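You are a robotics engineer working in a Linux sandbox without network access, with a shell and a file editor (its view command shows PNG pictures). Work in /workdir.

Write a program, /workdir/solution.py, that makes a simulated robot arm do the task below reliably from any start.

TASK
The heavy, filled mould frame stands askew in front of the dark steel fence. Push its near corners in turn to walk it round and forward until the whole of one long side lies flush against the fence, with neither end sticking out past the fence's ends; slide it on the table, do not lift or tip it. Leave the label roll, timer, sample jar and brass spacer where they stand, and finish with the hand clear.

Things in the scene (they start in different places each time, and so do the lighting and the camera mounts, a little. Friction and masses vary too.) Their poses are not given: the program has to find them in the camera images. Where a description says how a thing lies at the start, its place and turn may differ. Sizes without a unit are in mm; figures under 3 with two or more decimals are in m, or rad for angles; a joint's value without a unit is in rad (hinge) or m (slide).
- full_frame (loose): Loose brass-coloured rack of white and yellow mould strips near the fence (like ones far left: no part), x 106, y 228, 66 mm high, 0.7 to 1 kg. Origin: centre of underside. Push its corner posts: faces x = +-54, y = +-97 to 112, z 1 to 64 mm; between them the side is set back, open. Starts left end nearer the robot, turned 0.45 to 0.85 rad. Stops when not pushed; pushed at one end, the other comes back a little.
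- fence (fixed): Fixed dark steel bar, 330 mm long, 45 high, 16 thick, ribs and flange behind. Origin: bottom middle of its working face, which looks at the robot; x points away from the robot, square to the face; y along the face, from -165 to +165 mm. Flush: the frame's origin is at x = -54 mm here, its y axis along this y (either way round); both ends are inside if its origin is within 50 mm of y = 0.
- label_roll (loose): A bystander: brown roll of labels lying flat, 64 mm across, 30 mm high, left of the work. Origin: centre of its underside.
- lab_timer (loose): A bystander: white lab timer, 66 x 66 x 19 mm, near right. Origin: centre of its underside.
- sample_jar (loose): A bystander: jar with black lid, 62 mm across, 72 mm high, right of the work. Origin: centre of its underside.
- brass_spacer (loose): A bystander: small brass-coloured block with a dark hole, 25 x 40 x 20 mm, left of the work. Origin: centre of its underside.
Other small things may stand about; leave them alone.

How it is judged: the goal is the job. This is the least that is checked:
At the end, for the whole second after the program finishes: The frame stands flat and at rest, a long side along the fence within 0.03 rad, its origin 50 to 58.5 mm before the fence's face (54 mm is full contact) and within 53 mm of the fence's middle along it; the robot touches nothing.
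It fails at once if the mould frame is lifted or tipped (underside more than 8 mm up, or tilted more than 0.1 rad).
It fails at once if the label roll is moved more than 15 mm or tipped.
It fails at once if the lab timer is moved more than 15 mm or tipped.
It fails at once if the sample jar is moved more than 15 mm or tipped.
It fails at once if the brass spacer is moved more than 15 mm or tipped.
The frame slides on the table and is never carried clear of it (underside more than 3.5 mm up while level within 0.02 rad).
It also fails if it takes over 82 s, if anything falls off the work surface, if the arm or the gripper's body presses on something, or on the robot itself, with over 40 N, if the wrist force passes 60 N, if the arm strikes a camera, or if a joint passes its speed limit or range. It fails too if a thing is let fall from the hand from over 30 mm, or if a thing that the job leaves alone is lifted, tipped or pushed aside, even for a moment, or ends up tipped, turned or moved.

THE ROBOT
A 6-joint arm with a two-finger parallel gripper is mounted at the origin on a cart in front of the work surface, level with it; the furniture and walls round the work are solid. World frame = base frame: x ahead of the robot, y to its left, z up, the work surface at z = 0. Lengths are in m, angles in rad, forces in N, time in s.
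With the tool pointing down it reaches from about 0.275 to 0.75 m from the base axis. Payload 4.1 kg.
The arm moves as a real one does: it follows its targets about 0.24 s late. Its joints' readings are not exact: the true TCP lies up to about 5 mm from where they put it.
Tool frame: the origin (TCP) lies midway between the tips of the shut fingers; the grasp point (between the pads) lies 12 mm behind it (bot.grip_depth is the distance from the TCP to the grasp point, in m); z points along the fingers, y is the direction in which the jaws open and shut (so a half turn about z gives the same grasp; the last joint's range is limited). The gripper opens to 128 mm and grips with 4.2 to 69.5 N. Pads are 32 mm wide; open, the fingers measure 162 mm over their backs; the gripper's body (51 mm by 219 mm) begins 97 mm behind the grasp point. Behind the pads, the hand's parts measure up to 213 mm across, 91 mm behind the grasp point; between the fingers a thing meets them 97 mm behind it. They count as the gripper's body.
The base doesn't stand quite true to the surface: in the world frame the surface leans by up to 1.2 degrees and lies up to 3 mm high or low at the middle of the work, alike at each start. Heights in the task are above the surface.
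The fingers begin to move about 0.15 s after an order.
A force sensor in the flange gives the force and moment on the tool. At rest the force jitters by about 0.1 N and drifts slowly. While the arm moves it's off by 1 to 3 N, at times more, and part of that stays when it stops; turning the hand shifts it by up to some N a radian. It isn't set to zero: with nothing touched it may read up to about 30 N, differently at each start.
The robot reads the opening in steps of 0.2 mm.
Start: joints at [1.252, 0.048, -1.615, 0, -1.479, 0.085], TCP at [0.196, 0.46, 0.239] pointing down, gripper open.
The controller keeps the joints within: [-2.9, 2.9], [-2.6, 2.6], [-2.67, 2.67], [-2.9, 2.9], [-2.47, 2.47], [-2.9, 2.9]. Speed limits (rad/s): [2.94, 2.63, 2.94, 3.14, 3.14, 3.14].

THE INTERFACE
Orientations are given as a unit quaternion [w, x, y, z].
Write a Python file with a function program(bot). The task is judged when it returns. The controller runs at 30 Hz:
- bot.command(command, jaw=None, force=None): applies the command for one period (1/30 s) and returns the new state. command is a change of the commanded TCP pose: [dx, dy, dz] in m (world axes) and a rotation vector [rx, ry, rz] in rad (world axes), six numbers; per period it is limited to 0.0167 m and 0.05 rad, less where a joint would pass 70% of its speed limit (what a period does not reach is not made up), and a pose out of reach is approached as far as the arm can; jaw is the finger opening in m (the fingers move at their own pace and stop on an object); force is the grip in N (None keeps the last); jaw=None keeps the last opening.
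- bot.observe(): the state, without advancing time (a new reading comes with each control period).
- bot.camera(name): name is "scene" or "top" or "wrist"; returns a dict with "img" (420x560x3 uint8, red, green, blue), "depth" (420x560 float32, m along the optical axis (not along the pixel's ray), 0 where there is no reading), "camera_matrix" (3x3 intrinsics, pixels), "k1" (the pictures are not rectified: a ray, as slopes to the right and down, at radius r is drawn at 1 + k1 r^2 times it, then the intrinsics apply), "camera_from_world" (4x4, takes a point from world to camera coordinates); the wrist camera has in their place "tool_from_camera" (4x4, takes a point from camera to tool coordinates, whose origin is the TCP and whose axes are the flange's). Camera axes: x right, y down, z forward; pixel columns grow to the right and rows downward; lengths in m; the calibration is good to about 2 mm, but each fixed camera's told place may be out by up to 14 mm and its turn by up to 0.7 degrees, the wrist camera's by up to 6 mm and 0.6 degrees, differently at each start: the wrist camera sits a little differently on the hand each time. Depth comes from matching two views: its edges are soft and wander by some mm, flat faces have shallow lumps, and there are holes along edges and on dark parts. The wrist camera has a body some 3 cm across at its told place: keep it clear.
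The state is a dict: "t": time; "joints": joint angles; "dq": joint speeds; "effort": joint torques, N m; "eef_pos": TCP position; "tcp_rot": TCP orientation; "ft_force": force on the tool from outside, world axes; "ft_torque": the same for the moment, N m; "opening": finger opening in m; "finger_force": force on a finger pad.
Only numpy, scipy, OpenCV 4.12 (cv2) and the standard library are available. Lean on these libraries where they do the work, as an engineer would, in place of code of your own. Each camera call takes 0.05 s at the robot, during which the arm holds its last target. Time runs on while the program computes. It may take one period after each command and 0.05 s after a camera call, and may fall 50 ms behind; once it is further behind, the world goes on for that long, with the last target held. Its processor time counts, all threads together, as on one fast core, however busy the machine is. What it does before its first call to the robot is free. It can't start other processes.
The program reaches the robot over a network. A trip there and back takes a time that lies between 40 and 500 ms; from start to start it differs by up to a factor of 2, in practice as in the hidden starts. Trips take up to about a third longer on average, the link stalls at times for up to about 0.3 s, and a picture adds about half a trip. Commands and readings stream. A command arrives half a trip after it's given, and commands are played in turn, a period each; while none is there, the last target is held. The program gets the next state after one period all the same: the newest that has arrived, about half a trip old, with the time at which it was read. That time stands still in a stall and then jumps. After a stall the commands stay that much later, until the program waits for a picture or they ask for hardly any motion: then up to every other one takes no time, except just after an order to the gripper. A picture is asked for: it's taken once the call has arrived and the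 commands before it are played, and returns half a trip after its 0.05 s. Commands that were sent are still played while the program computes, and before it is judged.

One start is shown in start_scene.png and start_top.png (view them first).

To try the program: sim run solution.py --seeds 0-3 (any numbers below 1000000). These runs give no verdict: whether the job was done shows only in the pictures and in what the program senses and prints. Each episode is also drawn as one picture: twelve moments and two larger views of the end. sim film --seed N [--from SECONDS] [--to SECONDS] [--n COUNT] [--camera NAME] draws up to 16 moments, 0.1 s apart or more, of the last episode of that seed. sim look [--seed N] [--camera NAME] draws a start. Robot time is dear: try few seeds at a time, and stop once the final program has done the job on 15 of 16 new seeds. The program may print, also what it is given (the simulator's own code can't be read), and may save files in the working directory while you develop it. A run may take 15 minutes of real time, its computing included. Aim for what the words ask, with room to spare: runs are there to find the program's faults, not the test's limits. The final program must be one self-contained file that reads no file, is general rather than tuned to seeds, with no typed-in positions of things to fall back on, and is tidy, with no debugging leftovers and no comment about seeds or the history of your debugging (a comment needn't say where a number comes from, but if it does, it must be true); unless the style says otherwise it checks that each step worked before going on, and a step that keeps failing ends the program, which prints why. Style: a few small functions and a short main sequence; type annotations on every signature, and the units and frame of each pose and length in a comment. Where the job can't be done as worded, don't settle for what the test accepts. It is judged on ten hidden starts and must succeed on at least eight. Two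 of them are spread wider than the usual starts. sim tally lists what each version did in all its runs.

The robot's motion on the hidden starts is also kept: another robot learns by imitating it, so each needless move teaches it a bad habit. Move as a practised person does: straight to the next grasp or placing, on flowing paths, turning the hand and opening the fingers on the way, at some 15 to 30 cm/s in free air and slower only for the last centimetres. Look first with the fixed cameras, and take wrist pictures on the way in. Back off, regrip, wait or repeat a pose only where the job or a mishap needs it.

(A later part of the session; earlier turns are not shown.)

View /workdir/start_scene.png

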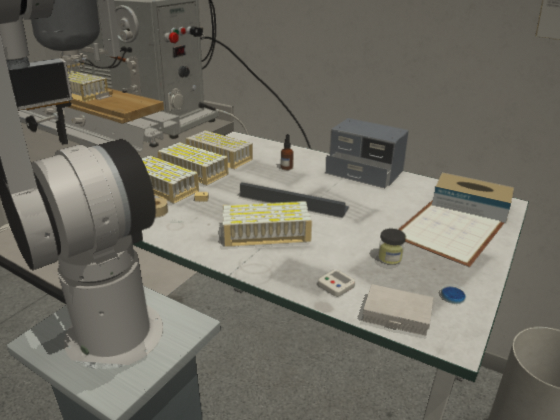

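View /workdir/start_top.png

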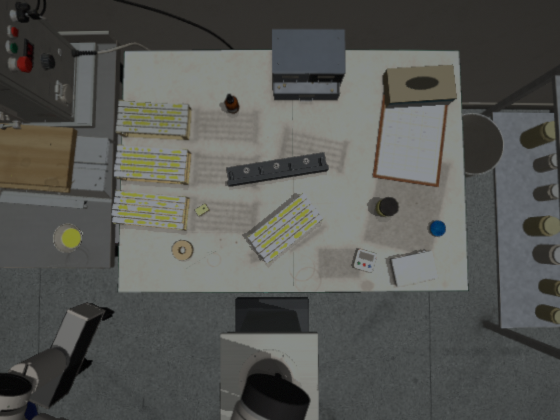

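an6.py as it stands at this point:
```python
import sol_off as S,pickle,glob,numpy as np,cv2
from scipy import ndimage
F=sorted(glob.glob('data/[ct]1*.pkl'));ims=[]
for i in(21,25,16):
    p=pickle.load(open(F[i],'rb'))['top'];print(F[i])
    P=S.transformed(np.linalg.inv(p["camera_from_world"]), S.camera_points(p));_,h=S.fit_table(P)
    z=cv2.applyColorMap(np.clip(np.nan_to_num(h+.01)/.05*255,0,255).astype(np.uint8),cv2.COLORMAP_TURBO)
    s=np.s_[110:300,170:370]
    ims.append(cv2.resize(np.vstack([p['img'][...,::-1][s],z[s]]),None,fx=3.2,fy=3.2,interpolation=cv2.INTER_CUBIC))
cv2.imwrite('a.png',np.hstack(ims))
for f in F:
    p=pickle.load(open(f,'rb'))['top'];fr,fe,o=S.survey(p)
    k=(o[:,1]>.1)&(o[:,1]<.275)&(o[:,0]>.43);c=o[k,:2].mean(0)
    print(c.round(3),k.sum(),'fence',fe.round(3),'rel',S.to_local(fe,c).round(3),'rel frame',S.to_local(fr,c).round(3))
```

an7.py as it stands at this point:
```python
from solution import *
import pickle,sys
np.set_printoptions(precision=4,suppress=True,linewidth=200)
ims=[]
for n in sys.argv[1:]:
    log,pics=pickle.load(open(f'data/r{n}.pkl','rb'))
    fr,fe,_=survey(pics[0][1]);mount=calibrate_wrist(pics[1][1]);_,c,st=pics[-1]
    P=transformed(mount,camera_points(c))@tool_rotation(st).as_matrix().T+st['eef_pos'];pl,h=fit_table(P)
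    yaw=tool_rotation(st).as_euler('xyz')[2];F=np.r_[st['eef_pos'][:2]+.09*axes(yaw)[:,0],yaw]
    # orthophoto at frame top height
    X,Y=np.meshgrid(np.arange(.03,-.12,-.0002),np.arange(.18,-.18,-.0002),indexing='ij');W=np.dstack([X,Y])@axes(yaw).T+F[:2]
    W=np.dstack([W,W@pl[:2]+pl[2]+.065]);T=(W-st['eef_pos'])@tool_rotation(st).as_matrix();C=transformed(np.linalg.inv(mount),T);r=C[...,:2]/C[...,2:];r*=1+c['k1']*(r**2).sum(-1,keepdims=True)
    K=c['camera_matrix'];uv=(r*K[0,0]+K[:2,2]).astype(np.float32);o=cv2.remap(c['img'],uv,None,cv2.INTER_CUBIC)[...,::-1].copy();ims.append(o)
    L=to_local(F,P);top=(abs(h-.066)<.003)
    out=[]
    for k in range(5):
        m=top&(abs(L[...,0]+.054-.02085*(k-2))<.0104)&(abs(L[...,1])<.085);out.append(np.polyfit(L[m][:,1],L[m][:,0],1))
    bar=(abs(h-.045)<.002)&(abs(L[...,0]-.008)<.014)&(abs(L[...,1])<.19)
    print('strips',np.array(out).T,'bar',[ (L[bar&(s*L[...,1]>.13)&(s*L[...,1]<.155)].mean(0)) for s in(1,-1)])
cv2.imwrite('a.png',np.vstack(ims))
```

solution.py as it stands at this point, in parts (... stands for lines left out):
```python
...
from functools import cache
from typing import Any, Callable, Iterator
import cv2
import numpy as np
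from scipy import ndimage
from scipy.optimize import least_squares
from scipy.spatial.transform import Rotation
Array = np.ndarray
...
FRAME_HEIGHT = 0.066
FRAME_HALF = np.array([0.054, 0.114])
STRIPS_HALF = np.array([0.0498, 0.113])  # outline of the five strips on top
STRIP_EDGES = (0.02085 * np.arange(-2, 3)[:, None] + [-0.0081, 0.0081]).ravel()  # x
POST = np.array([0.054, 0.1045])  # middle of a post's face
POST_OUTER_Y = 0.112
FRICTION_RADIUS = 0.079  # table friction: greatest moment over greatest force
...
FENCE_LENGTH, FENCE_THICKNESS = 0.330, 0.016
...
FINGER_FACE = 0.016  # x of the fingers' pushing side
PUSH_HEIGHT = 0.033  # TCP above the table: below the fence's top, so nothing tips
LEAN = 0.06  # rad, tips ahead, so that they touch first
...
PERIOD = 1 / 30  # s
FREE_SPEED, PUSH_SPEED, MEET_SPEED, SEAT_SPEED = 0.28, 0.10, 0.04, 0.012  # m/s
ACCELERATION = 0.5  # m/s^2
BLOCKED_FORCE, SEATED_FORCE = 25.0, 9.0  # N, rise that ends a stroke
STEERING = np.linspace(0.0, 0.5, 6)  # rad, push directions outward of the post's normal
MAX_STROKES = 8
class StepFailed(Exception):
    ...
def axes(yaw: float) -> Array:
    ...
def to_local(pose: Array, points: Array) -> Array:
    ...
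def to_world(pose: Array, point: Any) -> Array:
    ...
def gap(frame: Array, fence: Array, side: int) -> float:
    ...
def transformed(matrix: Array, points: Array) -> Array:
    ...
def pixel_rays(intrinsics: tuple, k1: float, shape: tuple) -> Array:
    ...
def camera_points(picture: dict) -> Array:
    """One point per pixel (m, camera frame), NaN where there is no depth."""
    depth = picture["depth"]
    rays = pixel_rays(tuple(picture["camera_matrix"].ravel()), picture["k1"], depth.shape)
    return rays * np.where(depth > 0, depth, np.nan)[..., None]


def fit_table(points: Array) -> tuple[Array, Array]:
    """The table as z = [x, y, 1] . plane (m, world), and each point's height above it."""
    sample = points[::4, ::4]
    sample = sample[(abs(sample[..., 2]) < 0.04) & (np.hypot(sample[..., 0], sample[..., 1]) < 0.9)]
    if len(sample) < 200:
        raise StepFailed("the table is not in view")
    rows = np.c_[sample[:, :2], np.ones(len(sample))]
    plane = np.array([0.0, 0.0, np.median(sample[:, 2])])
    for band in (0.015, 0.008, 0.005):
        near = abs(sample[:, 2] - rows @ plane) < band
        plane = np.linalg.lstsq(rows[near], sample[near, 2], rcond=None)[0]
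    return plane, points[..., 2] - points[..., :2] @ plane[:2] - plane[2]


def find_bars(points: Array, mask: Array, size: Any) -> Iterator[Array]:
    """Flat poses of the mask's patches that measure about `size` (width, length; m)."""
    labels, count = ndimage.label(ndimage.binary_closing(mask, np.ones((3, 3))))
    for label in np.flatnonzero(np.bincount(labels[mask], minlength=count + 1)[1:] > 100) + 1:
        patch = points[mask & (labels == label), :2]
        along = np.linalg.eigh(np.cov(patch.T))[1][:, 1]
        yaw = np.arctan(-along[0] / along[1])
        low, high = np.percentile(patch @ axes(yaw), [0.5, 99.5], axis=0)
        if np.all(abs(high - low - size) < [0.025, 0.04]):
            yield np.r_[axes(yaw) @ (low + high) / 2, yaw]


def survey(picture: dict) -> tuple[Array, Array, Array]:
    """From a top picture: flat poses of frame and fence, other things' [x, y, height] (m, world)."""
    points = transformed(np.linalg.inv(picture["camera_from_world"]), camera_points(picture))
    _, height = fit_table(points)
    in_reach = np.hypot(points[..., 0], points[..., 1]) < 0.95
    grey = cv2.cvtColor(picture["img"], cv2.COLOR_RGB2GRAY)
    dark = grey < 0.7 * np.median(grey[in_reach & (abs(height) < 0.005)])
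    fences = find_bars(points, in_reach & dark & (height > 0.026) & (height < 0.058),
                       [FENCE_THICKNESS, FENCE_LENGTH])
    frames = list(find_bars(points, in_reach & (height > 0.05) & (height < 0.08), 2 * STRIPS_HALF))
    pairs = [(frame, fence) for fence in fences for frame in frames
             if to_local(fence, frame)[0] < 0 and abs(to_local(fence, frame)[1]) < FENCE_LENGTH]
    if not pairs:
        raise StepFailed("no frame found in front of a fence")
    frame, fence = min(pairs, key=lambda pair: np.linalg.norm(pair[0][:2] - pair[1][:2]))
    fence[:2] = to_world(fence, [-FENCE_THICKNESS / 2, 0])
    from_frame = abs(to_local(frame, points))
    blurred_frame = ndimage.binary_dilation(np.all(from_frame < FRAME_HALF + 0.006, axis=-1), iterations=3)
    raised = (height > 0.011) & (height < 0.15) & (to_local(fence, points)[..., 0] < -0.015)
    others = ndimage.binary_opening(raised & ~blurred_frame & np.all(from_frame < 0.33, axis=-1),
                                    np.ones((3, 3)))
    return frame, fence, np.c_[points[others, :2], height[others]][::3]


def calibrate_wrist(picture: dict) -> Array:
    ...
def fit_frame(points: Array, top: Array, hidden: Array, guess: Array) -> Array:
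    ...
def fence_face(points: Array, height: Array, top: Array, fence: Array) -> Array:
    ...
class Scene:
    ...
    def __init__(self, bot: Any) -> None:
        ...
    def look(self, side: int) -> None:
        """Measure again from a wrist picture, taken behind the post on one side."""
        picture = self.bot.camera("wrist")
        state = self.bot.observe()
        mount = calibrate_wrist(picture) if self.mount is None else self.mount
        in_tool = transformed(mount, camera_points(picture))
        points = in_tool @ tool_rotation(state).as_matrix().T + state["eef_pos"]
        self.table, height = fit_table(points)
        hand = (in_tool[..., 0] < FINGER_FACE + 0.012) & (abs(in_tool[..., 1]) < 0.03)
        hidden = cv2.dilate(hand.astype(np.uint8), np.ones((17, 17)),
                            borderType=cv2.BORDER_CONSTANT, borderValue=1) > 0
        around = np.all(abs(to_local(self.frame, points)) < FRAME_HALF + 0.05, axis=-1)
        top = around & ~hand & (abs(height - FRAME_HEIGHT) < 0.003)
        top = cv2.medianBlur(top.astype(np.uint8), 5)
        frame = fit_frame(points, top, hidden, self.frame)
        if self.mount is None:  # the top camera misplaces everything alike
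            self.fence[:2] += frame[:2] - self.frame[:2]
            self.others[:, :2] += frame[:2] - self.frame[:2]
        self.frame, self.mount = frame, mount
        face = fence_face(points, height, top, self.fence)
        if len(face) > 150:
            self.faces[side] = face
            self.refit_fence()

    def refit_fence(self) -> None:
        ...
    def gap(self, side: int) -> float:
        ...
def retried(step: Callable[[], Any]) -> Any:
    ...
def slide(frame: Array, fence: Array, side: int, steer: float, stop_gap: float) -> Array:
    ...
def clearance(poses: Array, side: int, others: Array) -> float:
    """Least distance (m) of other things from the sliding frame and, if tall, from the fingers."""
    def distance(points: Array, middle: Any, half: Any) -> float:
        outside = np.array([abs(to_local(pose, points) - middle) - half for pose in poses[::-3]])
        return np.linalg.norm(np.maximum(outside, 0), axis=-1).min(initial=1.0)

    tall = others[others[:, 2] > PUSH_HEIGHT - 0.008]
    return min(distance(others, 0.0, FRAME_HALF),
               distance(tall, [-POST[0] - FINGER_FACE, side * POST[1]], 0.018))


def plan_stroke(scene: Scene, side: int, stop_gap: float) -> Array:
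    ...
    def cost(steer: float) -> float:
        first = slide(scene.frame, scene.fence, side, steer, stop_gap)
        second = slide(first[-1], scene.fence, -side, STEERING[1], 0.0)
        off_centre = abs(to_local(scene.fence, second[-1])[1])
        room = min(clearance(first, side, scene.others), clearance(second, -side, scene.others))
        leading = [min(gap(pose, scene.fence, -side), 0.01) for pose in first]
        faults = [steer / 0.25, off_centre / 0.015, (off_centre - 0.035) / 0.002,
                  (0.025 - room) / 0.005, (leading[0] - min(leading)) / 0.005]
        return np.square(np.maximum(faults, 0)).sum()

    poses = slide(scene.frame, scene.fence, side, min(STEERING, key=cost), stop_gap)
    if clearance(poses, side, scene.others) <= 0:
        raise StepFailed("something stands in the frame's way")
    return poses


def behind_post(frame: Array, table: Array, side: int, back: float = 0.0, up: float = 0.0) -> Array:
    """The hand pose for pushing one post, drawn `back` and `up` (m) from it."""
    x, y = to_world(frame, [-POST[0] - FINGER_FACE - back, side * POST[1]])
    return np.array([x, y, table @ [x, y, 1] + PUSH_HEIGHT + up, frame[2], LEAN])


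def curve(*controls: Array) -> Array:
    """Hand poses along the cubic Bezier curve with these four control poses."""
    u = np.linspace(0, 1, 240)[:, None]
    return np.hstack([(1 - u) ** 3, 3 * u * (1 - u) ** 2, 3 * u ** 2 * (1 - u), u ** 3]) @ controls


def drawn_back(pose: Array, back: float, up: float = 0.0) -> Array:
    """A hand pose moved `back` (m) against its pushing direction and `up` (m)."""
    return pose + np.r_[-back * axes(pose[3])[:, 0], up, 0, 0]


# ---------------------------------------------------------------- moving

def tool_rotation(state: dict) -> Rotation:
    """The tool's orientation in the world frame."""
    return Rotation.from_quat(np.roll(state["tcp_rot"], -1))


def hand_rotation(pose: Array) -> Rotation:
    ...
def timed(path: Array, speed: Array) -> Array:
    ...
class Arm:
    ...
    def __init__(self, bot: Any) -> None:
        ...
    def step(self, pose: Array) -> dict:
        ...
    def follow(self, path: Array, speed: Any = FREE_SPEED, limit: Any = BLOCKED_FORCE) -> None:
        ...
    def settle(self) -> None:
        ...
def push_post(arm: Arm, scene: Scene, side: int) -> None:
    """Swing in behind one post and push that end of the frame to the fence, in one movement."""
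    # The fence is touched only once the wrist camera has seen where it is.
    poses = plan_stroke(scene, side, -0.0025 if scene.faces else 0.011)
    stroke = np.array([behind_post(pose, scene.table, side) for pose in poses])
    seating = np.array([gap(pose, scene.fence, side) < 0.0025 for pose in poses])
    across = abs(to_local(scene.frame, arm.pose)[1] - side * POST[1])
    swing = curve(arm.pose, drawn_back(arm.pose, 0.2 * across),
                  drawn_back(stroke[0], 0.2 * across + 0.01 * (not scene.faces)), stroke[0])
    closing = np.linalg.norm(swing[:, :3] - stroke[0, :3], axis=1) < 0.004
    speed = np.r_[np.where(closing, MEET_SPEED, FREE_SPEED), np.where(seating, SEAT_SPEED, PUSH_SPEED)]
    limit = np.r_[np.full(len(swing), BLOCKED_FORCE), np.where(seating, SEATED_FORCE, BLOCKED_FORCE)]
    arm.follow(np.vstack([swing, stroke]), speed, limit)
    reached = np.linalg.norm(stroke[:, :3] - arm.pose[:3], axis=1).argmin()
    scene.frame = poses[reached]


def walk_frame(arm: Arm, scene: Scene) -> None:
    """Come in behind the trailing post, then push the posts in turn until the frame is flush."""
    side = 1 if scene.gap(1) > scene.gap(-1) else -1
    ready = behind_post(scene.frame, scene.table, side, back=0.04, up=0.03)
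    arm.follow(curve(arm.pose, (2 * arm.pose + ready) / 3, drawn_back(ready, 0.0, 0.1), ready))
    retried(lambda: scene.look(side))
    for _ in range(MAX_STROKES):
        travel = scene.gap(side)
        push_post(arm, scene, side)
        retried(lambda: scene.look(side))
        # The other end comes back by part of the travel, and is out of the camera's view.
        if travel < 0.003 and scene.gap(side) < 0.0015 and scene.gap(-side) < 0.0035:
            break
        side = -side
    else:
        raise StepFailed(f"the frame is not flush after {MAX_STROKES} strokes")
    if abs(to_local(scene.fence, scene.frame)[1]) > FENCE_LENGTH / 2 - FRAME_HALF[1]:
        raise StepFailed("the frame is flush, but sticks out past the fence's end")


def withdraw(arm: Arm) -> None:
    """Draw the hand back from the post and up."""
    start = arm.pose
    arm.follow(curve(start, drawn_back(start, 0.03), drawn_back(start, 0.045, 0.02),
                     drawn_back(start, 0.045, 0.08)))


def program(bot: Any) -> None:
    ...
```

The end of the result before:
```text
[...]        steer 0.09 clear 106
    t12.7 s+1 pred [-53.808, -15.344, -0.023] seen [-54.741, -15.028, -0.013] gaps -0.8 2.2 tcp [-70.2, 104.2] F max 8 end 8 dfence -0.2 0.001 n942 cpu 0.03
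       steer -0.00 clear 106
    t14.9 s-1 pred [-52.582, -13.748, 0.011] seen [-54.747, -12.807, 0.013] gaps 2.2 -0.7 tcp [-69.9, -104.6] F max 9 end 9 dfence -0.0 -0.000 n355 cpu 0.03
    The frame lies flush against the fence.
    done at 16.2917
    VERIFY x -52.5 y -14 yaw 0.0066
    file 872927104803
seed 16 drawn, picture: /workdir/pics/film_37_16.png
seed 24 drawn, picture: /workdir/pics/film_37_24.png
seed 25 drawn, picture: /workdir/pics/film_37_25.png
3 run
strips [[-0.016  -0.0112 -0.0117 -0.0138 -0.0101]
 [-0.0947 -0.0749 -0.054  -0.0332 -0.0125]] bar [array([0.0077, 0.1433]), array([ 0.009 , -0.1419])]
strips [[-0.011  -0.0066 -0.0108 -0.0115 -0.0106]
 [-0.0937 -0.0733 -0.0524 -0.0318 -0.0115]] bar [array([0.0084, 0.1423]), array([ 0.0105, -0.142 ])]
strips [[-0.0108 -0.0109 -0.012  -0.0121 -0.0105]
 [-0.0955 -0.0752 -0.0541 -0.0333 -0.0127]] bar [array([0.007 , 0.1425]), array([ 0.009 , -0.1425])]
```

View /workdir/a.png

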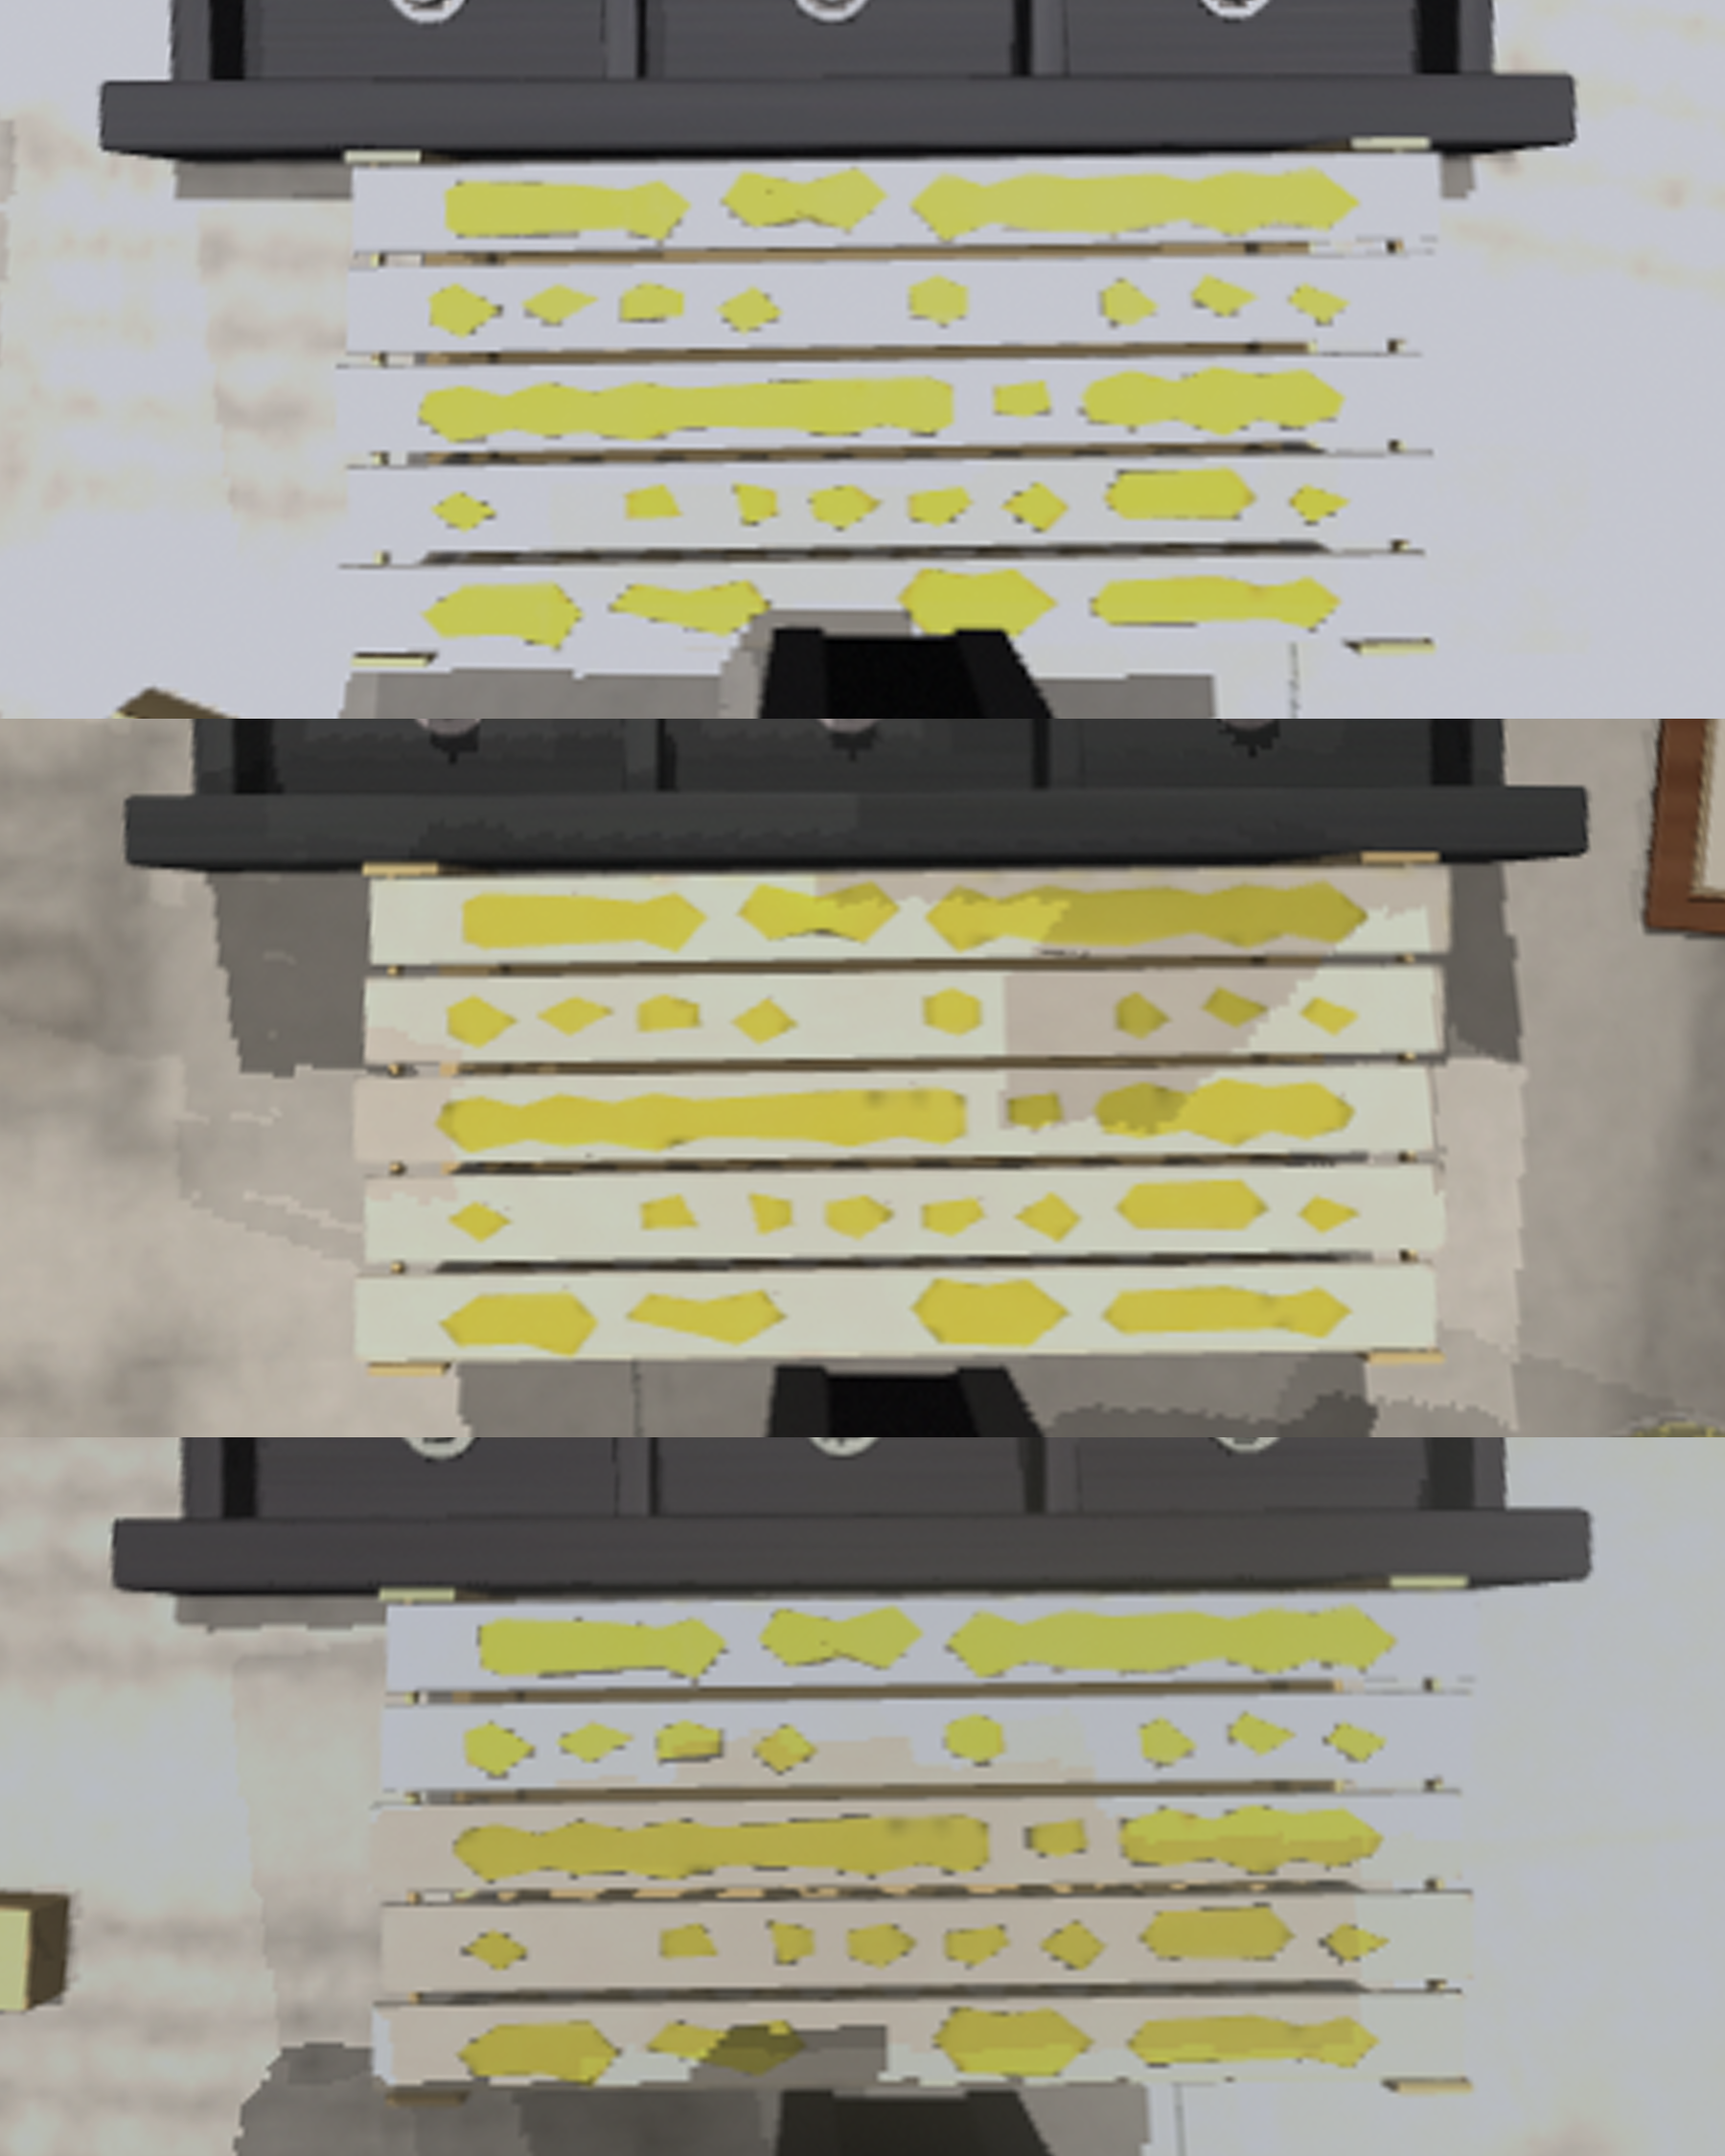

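```bash
cd /workdir; cat > an8.py <<'E'
import solution as S,pickle,numpy as np,cv2
from solution import *
np.set_printoptions(precision=2,suppress=True,linewidth=200)
L,pics=pickle.load(open('data/r873417044434.pkl','rb'))
class B:
    i=-1
    def camera(s,n): s.i+=1;return pics[s.i][1]
    def observe(s): return pics[s.i][2]
b=B();sc=Scene(b);ff=S.fit_frame;ims=[]
def spy(points,top,hidden,guess):
    im=pics[b.i][1]['img'][...,::-1]//2;im[top>0]+=np.uint8([0,100,0]);im[hidden]//=3;ims.append(im)
    ls=S.least_squares
    def l2(*a,**k):
        r=ls(*a,**k);print(b.i,r.x*1000,r.nfev,np.median(abs(r.fun))*1000);return r
    S.least_squares=l2
    try:return ff(points,top,hidden,guess)
    finally:S.least_squares=ls
S.fit_frame=spy
for i,s in enumerate([1,1,-1,1,-1]):
    st=pics[i+1][2]
    if i: yaw=tool_rotation(st).as_euler('xyz')[2];sc.frame=np.r_[st['eef_pos'][:2]+axes(yaw)@[.07,-s*.1045],yaw]
    try:sc.look(s)
    except StepFailed as e:print(e)
cv2.imwrite('a.png',np.hstack(ims[-3:]))
L,pics=pickle.load(open('data/r872260656223.pkl','rb'));st=pics[5][2];F=np.r_[st['eef_pos'][:2],tool_rotation(st).as_euler('xyz')[2]]
k=(L[:,0]>st['t']-1)&(L[:,0]<st['t']+.6);print(np.c_[L[k,0],to_local(F,L[k,1:3])*1e3,to_local(F,L[k,4:6])*1e3,L[k,7:9]@axes(F[2])])
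E
python3 an8.py
```

View /workdir/a.png

```text
1 [ 501.4  -158.82  727.83] 7 0.5319772899508233
1 [ 501.27 -158.66  728.16] 3 0.5408147497525106
1 [ 500.88 -159.02  723.98] 4 0.44186477145059627
2 [ 576.08 -157.77 -562.49] 5 0.6823412740922657
2 [ 575.97 -158.   -560.72] 3 0.6569978645327088
2 [ 575.93 -157.97 -552.39] 4 0.38448242078084616
3 [ 627.21 -143.08    3.08] 3 0.758667714706375
3 [ 627.24 -143.26    2.79] 3 0.697610222980094
3 [ 627.09 -143.27    7.67] 3 0.6040606291770473
4 [ 632.83 -147.29  -61.45] 3 0.5566298656234716
4 [ 632.84 -147.52  -59.94] 3 0.4911060957790703
4 [ 632.66 -147.51  -54.16] 4 0.3880410056773115
5 [ 632.59 -144.42  -46.14] 4 1.0862546946013851
5 [ 632.9  -144.49  -50.12] 4 0.9103883477761185
5 [ 632.61 -144.48  -46.23] 3 1.2450565001320517
what the wrist camera sees does not fit the frame
[[ 12.87 -14.42   8.33 -26.41  59.32  -0.36   0.05]
 [ 12.9  -12.16   5.29 -25.33  51.51  -1.54  -0.7 ]
 [ 12.93  -9.91   2.97 -24.17  44.24  -1.21   0.32]
 [ 12.97  -7.78   1.34 -22.89  37.39  -0.98   0.95]
 [ 13.    -5.91   0.32 -21.44  31.11  -0.76  -0.35]
 [ 13.03  -4.44  -0.24 -19.82  25.39   0.48  -0.84]
 [ 13.07  -3.15  -0.57 -18.09  20.31  -1.08  -1.55]
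 [ 13.1   -1.91  -0.75 -16.25  15.96  -2.16  -0.44]
 [ 13.13  -1.12  -0.8  -14.24  12.34  -1.14  -1.42]
 [ 13.17  -0.67  -0.83 -12.17   9.41  -0.02  -0.6 ]
 [ 13.2   -0.27  -0.87 -10.16   7.15   1.06  -0.36]
 [ 13.23   0.12  -0.91  -8.28   5.4    0.71  -0.46]
 [ 13.27   0.52  -0.95  -6.65   4.11   0.56  -0.64]
 [ 13.3    0.92  -0.98  -5.29   3.18  -0.15  -1.46]
 [ 13.33   1.32  -1.02  -4.17   2.55  -0.45  -0.49]
 [ 13.37   1.69  -1.05  -3.34   2.06  -0.19  -0.02]
 [ 13.4    1.89  -1.07  -2.74   1.74  -1.2   -0.33]
 [ 13.43   1.97  -1.07  -2.28   1.49  -1.8    0.81]
 [ 13.47   1.97  -1.07  -1.81   1.26  -2.2    0.1 ]
 [ 13.5    1.97  -1.07  -1.28   1.02  -1.71   0.4 ]
 [ 13.53   1.97  -1.07  -0.73   0.74  -1.38   0.01]
 [ 13.57   1.97  -1.07  -0.2    0.52  -1.89   0.01]
 [ 13.6    1.97  -1.07  -0.12   0.44  -4.5    1.89]
 [ 13.63   1.97  -1.07  -0.09   0.42  -4.39   1.85]
 [ 13.67   1.97  -1.07  -0.06   0.35  -5.86   2.12]
 [ 13.7    1.97  -1.07  -0.03   0.24  -6.93   2.68]
 [ 13.73   1.97  -1.07   0.     0.16  -7.18   3.18]
 [ 13.88   1.64  -1.07  -0.01   0.    -8.41   2.36]
 [ 13.92   0.85  -1.07  -0.01  -0.06  -8.98   2.76]
 [ 13.95  -0.54  -1.07  -0.04  -0.03  -8.25   2.7 ]
 [ 13.98  -2.49  -1.07  -0.05  -0.04  -8.2    2.68]
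 [ 14.02  -4.98  -1.07  -0.03  -0.04  -8.34   2.7 ]
 [ 14.05  -8.    -1.07  -0.04  -0.05  -7.9    2.7 ]
 [ 14.08 -11.52  -1.07  -0.11  -0.08  -5.34   2.72]
 [ 14.12 -15.46  -1.07  -0.17  -0.1   -3.6    2.59]
 [ 14.15 -19.69  -1.07  -0.26  -0.19  -0.98   0.51]
 [ 14.18 -23.99  -1.07  -0.7   -0.32   1.27  -0.23]
 [ 14.22 -28.11  -1.07  -1.97  -0.48   1.2   -0.07]
 [ 14.25 -31.8   -1.07  -4.13  -0.55   1.08   0.47]
 [ 14.28 -34.94  -1.07  -7.04  -0.65   0.84   0.68]
 [ 14.32 -37.48  -1.07 -10.47  -0.69   1.3   -0.29]
 [ 14.35 -39.3   -1.07 -14.08  -0.76   0.71  -0.13]
 [ 14.38 -40.55  -1.07 -17.95  -0.8    1.02  -0.27]
 [ 14.42 -41.42  -1.07 -22.02  -0.8    1.5    0.44]]
```

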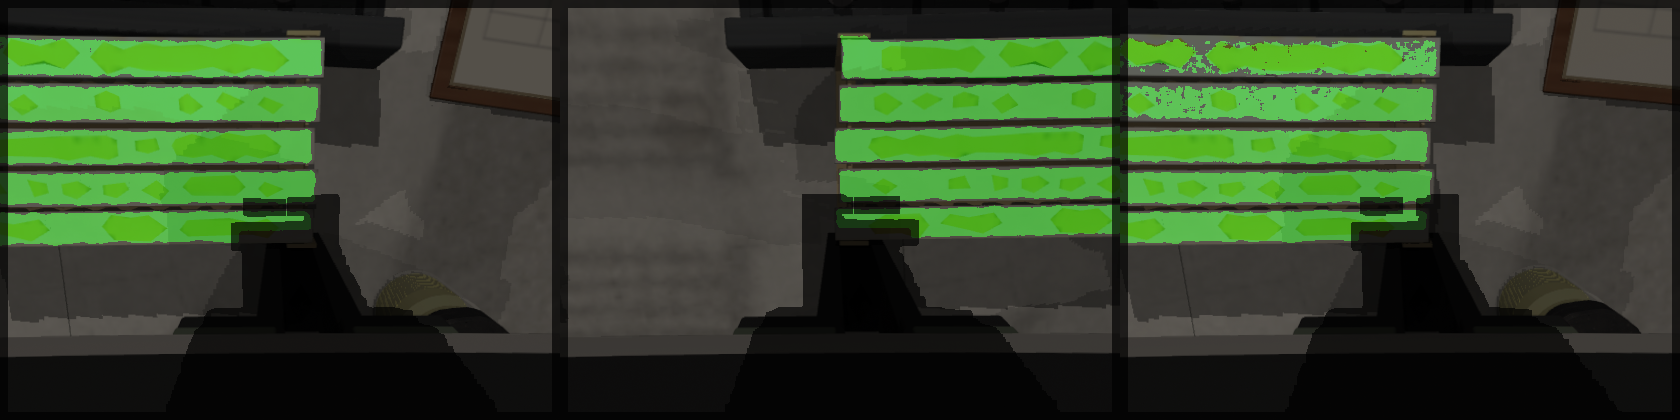

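```bash
cd /workdir; python3 - <<'E'
s=open('solution.py').read()
def r(a,b):
    global s
    assert s.count(a)==1,a
    s=s.replace(a,b)
a=s.index("def fit_table");b=s.index("def find_bars")
s=s[:a]+'''def fit_plane(points: Array, mask: Array, band: float) -> tuple[Array, Array]:
    """The nearly level plane z = [x, y, 1] . plane (m, world) that most masked points lie
    within `band` (m) of, and every point's height above it."""
    sample = points[mask][::7]
    if len(sample) < 200:
        raise StepFailed("the surface to measure from is not in view")
    rows = np.c_[sample[:, :2], np.ones(len(sample))]
    plane = np.array([0.0, 0.0, np.median(sample[:, 2])])
    for width in (3 * band, 1.5 * band, band):
        near = abs(sample[:, 2] - rows @ plane) < width
        plane = np.linalg.lstsq(rows[near], sample[near, 2], rcond=None)[0]
    return plane, points[..., 2] - points[..., :2] @ plane[:2] - plane[2]


'''+s[b:]
r('''    _, height = fit_table(points)
    in_reach = np.hypot(points[..., 0], points[..., 1]) < 0.95
''','''    in_reach = np.hypot(points[..., 0], points[..., 1]) < 0.95
    _, height = fit_plane(points, in_reach & (abs(points[..., 2]) < 0.04), 0.005)
''')
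r("        self.table, height = fit_table(points)\n","")
r('''        around = np.all(abs(to_local(self.frame, points)) < FRAME_HALF + 0.05, axis=-1)
        top = around & ~hand & (abs(height - FRAME_HEIGHT) < 0.003)
        top = cv2.medianBlur(top.astype(np.uint8), 5)
''','''        outside = (abs(to_local(self.frame, points)) - FRAME_HALF).max(axis=-1)
        high = ~hand & (abs(points[..., 2] - FRAME_HEIGHT) < 0.025)
        plane, above_top = fit_plane(points, high & (outside < 0), 0.002)
        top = high & (outside < 0.05) & (abs(above_top) < 0.003)
        top = cv2.medianBlur(top.astype(np.uint8), 5)
''')
r('''        self.frame, self.mount = frame, mount
        face = fence_face(points, height, top, self.fence)''','''        self.frame, self.mount, self.table = frame, mount, plane - [0, 0, FRAME_HEIGHT]
        face = fence_face(points, above_top + FRAME_HEIGHT, top, self.fence)''')
a=s.index("def drawn_back");b=s.index("# ---------------------------------------------------------------- moving")
s=s[:a]+'''def shifted(pose: Array, back: float = 0.0, left: float = 0.0, up: float = 0.0) -> Array:
    """A hand pose moved (m) `back` against its pushing direction, to its `left` and `up`."""
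    return pose + np.r_[axes(pose[3]) @ [-back, left], up, 0, 0]


'''+s[b:]
r('''side: int, back: float = 0.0, up: float = 0.0) -> Array:
    """The hand pose for pushing one post, drawn `back` and `up` (m) from it."""''','''side: int) -> Array:
    """The hand pose in which the fingers touch the near post on one side."""''')
r("FINGER_FACE - back, side","FINGER_FACE, side")
r("PUSH_HEIGHT + up,","PUSH_HEIGHT,")
r('''    swing = curve(arm.pose, drawn_back(arm.pose, 0.2 * across),
                  drawn_back(stroke[0], 0.2 * across + 0.01 * (not scene.faces)), stroke[0])
''','''    # Landing from slightly outside keeps the lagging arm from dragging the post outward.
    landing = shifted(stroke[0], back=max(0.2 * across, 0.015), left=0.16 * side * across)
    swing = curve(arm.pose, shifted(arm.pose, back=0.2 * across), landing, stroke[0])
''')
r("behind_post(scene.frame, scene.table, side, back=0.04, up=0.03)","shifted(behind_post(scene.frame, scene.table, side), back=0.04, up=0.03)")
r("drawn_back(ready, 0.0, 0.1)","shifted(ready, up=0.1)")
r('''drawn_back(start, 0.03), drawn_back(start, 0.045, 0.02),
                     drawn_back(start, 0.045, 0.08)))''','''shifted(start, back=0.03), shifted(start, back=0.045, up=0.02),
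                     shifted(start, back=0.045, up=0.08)))''')
open('solution.py','w').write(s)
E
sed -i 's/fit_table(P)/fit_plane(P,abs(P[...,2]-.066)<.015,.002);h=h+.066/' harness.py an7.py; sed -i 's/W@pl\[:2\]+pl\[2\]+.065/W@pl[:2]+pl[2]-.001/' an7.py
cat > replay.py <<'E'
import solution as S,pickle,numpy as np,glob,cv2
from solution import *
np.set_printoptions(precision=3,suppress=True,linewidth=200)
for f in sorted(glob.glob('data/r*.pkl')):
    L,pics=pickle.load(open(f,'rb'))
    class B:
        i=-1
        def camera(s,n): s.i+=1;return pics[s.i][1]
        def observe(s): return pics[s.i][2]
    b=B();sc=Scene(b);ls=S.least_squares;res=[]
    def l2(*a,**k):
        r=ls(*a,**k);res.append(np.median(abs(r.fun))*1000);return r
    S.least_squares=l2
    for i,s in enumerate([1,1,-1,1,-1]):
        st=pics[i+1][2]
        if i: yaw=tool_rotation(st).as_euler('xyz')[2];sc.frame=np.r_[st['eef_pos'][:2]+axes(yaw)@[.07,-s*.1045],yaw]
        sc.look(s)
    S.least_squares=ls
    w=pics[1][1];x,y,z=transformed(w['tool_from_camera'],camera_points(w)[::2,::2]).reshape(-1,3).T
    print(np.array(res[2::3]),sc.table,'tips',((z > -0.045) & (z < -0.01) & (abs(x - FINGER_FACE) < 0.011) & (abs(y) < 0.032)).sum(),(sc.mount-w['tool_from_camera'])[:2,3]*1e3)
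R=[]
for f in sorted(glob.glob('data/[ct]1*.pkl')):
    p=pickle.load(open(f,'rb'))['top'];fr,fe,o=survey(p);P=transformed(np.linalg.inv(p["camera_from_world"]),camera_points(p));ir=np.hypot(P[...,0],P[...,1])<.95
    _,h=fit_plane(P,ir&(abs(P[...,2])<.04),.005);g=cv2.cvtColor(p['img'],cv2.COLOR_RGB2GRAY);l=to_local(fe,P)
    R.append(np.percentile(g[(abs(l[...,0]-.008)<.005)&(abs(l[...,1])<.15)],80)/np.median(g[ir&(abs(h)<.005)]))
print(np.sort(R))
E
python3 replay.py; cat solution.py harness.py > dev.py; sim run dev.py --seeds 24,25,20 | tee out.txt;  python3 an7.py $(awk '/ file /{print $2}' out.txt)
```

```text
[0.413 0.372 0.336 0.361 0.337] [-0.011  0.024  0.008] tips 303 [ 4.87  -1.038]
[0.47  0.324 0.329 0.338 0.357] [-0.012  0.01   0.004] tips 304 [ 5.822 -1.615]
[0.37  0.342 0.328 0.357 0.341] [-0.014  0.017  0.008] tips 288 [4.44 3.91]
[0.439 0.343 0.404 0.411 0.373] [-0.014  0.019  0.005] tips 284 [-0.003  0.996]
[0.437 0.374 0.368 0.36  0.336] [-0.015  0.021  0.012] tips 249 [ 1.287 -0.291]
[0.442 0.359 0.349 0.4   0.345] [-0.011  0.016  0.004] tips 281 [-2.672 -2.104]
[0.384 0.338 0.338 0.353 0.311] [-0.009  0.02   0.002] tips 281 [-3.069  4.711]
[0.394 0.33  0.323 0.364 0.323] [-0.014  0.013  0.009] tips 317 [5.139 0.255]
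[0.429 0.365 0.359 0.36  0.328] [-0.007  0.023  0.006] tips 267 [3.87  4.227]
[0.333 0.36  0.367 0.368 0.369 0.375 0.376 0.377 0.379 0.381 0.382 0.383 0.388 0.398 0.402 0.406 0.413 0.414 0.422 0.43  0.446 0.449 0.458 0.465 0.488 0.507]
seed 24: ran (18.26 s, 0.33 s of it while the program computed)
  peaks (forces smoothed over 0.04 s; joint_speed as a share of its limit): {'wrist_N': 11.57, 'joint_speed': 0.23}
  printed:
    t3.0 s+1 pred [-179.263, 15.811, 0.445] seen [-170.908, -0.858, 0.465] gaps 172.9 72.4 tcp [-106.9, 125.7] F max 3 end -1 dfence 8.4 0.000 n0 cpu 0.07
       steer 0.19 clear 23
    t6.2 s+1 pred [-103.112, -18.749, -0.438] seen [-101.641, -19.566, -0.423] gaps 6.4 98.4 tcp [-70.5, 105.6] F max 3 end -2 dfence -5.4 -0.020 n2294 cpu 0.03
       steer -0.01 clear 46
    t9.4 s-1 pred [-56.085, -3.288, 0.052] seen [-57.714, -4.137, 0.038] gaps 8.0 -0.5 tcp [-70.2, -103.9] F max 9 end 9 dfence -0.6 -0.006 n551 cpu 0.04
       steer -0.01 clear 38
    t11.8 s+1 pred [-52.86, -6.761, -0.016] seen [-53.354, -7.004, -0.001] gaps -0.8 -0.5 tcp [-70.1, 105.3] F max 9 end 9 dfence -0.3 0.002 n968 cpu 0.04
       steer -0.00 clear 52
    t13.9 s-1 pred [-52.41, -6.419, 0.01] seen [-54.123, -4.962, 0.006] gaps 0.8 -0.6 tcp [-70.2, -105.0] F max 7 end 7 dfence 0.0 -0.000 n596 cpu 0.04
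    The frame lies flush against the fence.
    done at 15.2333
    VERIFY x -51.1 y -10 yaw -0.0021
    file 951980027401
seed 25: ran (19.92 s, 0.28 s of it while the program computed)
  peaks (forces smoothed over 0.04 s; joint_speed as a share of its limit): {'wrist_N': 14.02, 'joint_speed': 0.33}
  printed:
    t3.7 s+1 pred [-193.007, -39.476, 0.79] seen [-187.377, -30.341, 0.779] gaps 227.7 70.2 tcp [-120.9, 100.6] F max 3 end 0 dfence 5.6 0.000 n0 cpu 0.06
       steer 0.29 clear 28
    t7.7 s+1 pred [-111.755, -21.783, -0.534] seen [-111.073, -23.251, -0.52] gaps 8.6 119.8 tcp [-69.9, 106.5] F max 3 end 2 dfence -2.2 0.013 n2544 cpu 0.03
       steer -0.01 clear 45
    t11.2 s-1 pred [-55.767, -6.382, 0.051] seen [-57.189, -7.463, 0.033] gaps 6.9 -0.5 tcp [-69.5, -104.1] F max 15 end 15 dfence -0.6 -0.006 n457 cpu 0.03
       steer -0.01 clear 74
    t13.5 s+1 pred [-53.112, -10.0, -0.013] seen [-53.546, -10.517, 0.0] gaps -0.4 -0.5 tcp [-69.6, 105.5] F max 6 end 6 dfence 0.1 -0.001 n930 cpu 0.04
       steer -0.00 clear 49
    t15.6 s-1 pred [-52.528, -9.947, 0.012] seen [-53.905, -7.735, 0.005] gaps 0.5 -0.7 tcp [-69.5, -106.5] F max 6 end 6 dfence -0.1 -0.000 n394 cpu 0.03
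    The frame lies flush against the fence.
    done at 16.9667
    VERIFY x -51.5 y -8 yaw 0.0016
    file 952789765343
seed 20: ran (19.9 s, 0.26 s of it while the program computed)
  peaks (forces smoothed over 0.04 s; joint_speed as a share of its limit): {'wrist_N': 13.31, 'joint_speed': 0.31}
  printed:
    t3.8 s+1 pred [-173.715, -56.625, 0.861] seen [-172.061, -38.029, 0.862] gaps 221.9 51.9 tcp [-124.6, 93.7] F max 1 end -0 dfence 1.7 0.000 n0 cpu 0.06
       steer 0.29 clear 104
    t7.7 s+1 pred [-101.352, -21.786, -0.394] seen [-100.067, -23.392, -0.377] gaps 8.6 91.1 tcp [-70.1, 106.6] F max 2 end -3 dfence -1.5 0.015 n3065 cpu 0.03
       steer -0.01 clear 119
    t10.9 s-1 pred [-58.077, -6.686, 0.066] seen [-60.383, -8.456, 0.065] gaps 13.7 -0.7 tcp [-69.7, -102.5] F max 12 end 12 dfence -0.3 -0.003 n570 cpu 0.04
       steer -0.01 clear 140
    t13.4 s+1 pred [-53.005, -12.561, -0.017] seen [-53.907, -11.701, -0.008] gaps -1.0 0.8 tcp [-69.8, 104.1] F max 8 end 8 dfence -0.1 0.001 n1157 cpu 0.05
       steer -0.00 clear 120
    t15.6 s-1 pred [-52.413, -10.852, 0.009] seen [-53.92, -9.381, 0.007] gaps 0.7 -0.9 tcp [-69.7, -105.6] F max 8 end 8 dfence -0.1 -0.000 n435 cpu 0.03
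    The frame lies flush against the fence.
    done at 16.9167
    VERIFY x -51.4 y -9 yaw 0.0028
    file 952435260114
seed 20 drawn, picture: /workdir/pics/film_40_20.png
seed 24 drawn, picture: /workdir/pics/film_40_24.png
seed 25 drawn, picture: /workdir/pics/film_40_25.png
3 run
strips [[-0.0061 -0.005  -0.0018 -0.0064 -0.0053]
 [-0.094  -0.074  -0.0532 -0.0324 -0.0117]] bar [array([0.0078, 0.1429]), array([ 0.0089, -0.1418])]
strips [[-0.0089 -0.0035 -0.0076 -0.0077 -0.0055]
 [-0.0932 -0.0728 -0.052  -0.0313 -0.0109]] bar [array([0.0081, 0.1422]), array([ 0.011, -0.142])]
strips [[-0.0069 -0.0085 -0.0087 -0.0063 -0.0123]
 [-0.0946 -0.0743 -0.0534 -0.0328 -0.0121]] bar [array([0.0076, 0.1427]), array([ 0.0088, -0.1425])]
```

```bash
cd /workdir; cat > mc.py <<'E'
import solution as S,numpy as np,types,sys
from solution import *
def run(steering,wide,N=400):
    S.STEERING=steering;rng=np.random.default_rng(0);out=[]
    U=lambda a,b:(a+b)/2+wide*(b-a)*(rng.random()-.5)
    while len(out)<N:
        fe=np.array([U(.63,.765),U(-.14,.075),U(-.21,.21)]);fr=np.r_[to_world(fe,[U(-.187,-.155),U(-.04,.015)]),fe[2]+U(.45,.85)]
        sp=np.array([U(.47,.65),U(.17,.27),U(-.5,.5)]);o=np.array([np.r_[to_world(sp,[a,b]),.018] for a in(-.0125,0,.0125) for b in(-.02,0,.02)])
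        j=[U(.41,.58),U(-.42,-.3)];o=np.r_[o,[[j[0]+.031*np.cos(a),j[1]+.031*np.sin(a),.07] for a in np.arange(0,6.28,.4)]]
        if clearance(fr[None],1,o)<.015 or gap(fr,fe,-1)<.01:continue
        sc=types.SimpleNamespace(frame=fr,fence=fe,others=o);c=1;g=1
        try:
            for k,side in enumerate((1,-1,1,-1)):
                P=plan_stroke(sc,side,.008 if k==0 else 0);sc.frame=P[-1];c=min(c,clearance(P,side,o))
                if k==0:g=min(gap(p,fe,-1) for p in P)
        except StepFailed:c=0
        out.append((c,to_local(fe,sc.frame)[1] if c else 0,g))
    c,y,g=np.array(out).T;print(len(steering),wide,'blocked',(c<=0).mean(),'<5mm',(c<.005).mean(),'|y|>45',(abs(y)>.045).mean(),'lead hits',(g<0).mean())
for w in(1,1.4):
    for st in(np.linspace(0,.5,6),np.linspace(-.3,.5,9)):run(st,w)
E
sed -i 's/faults = \[steer \/ 0.25/faults = [abs(steer) \/ 0.25/; s/STEERING\[1\], 0.0/0.1, 0.0/' solution.py; python3 mc.py
```

```text
6 1 blocked 0.025 <5mm 0.025 |y|>45 0.0 lead hits 0.0
9 1 blocked 0.025 <5mm 0.025 |y|>45 0.0 lead hits 0.0
6 1.4 blocked 0.0625 <5mm 0.0775 |y|>45 0.0 lead hits 0.0
9 1.4 blocked 0.0625 <5mm 0.07 |y|>45 0.0 lead hits 0.0
```

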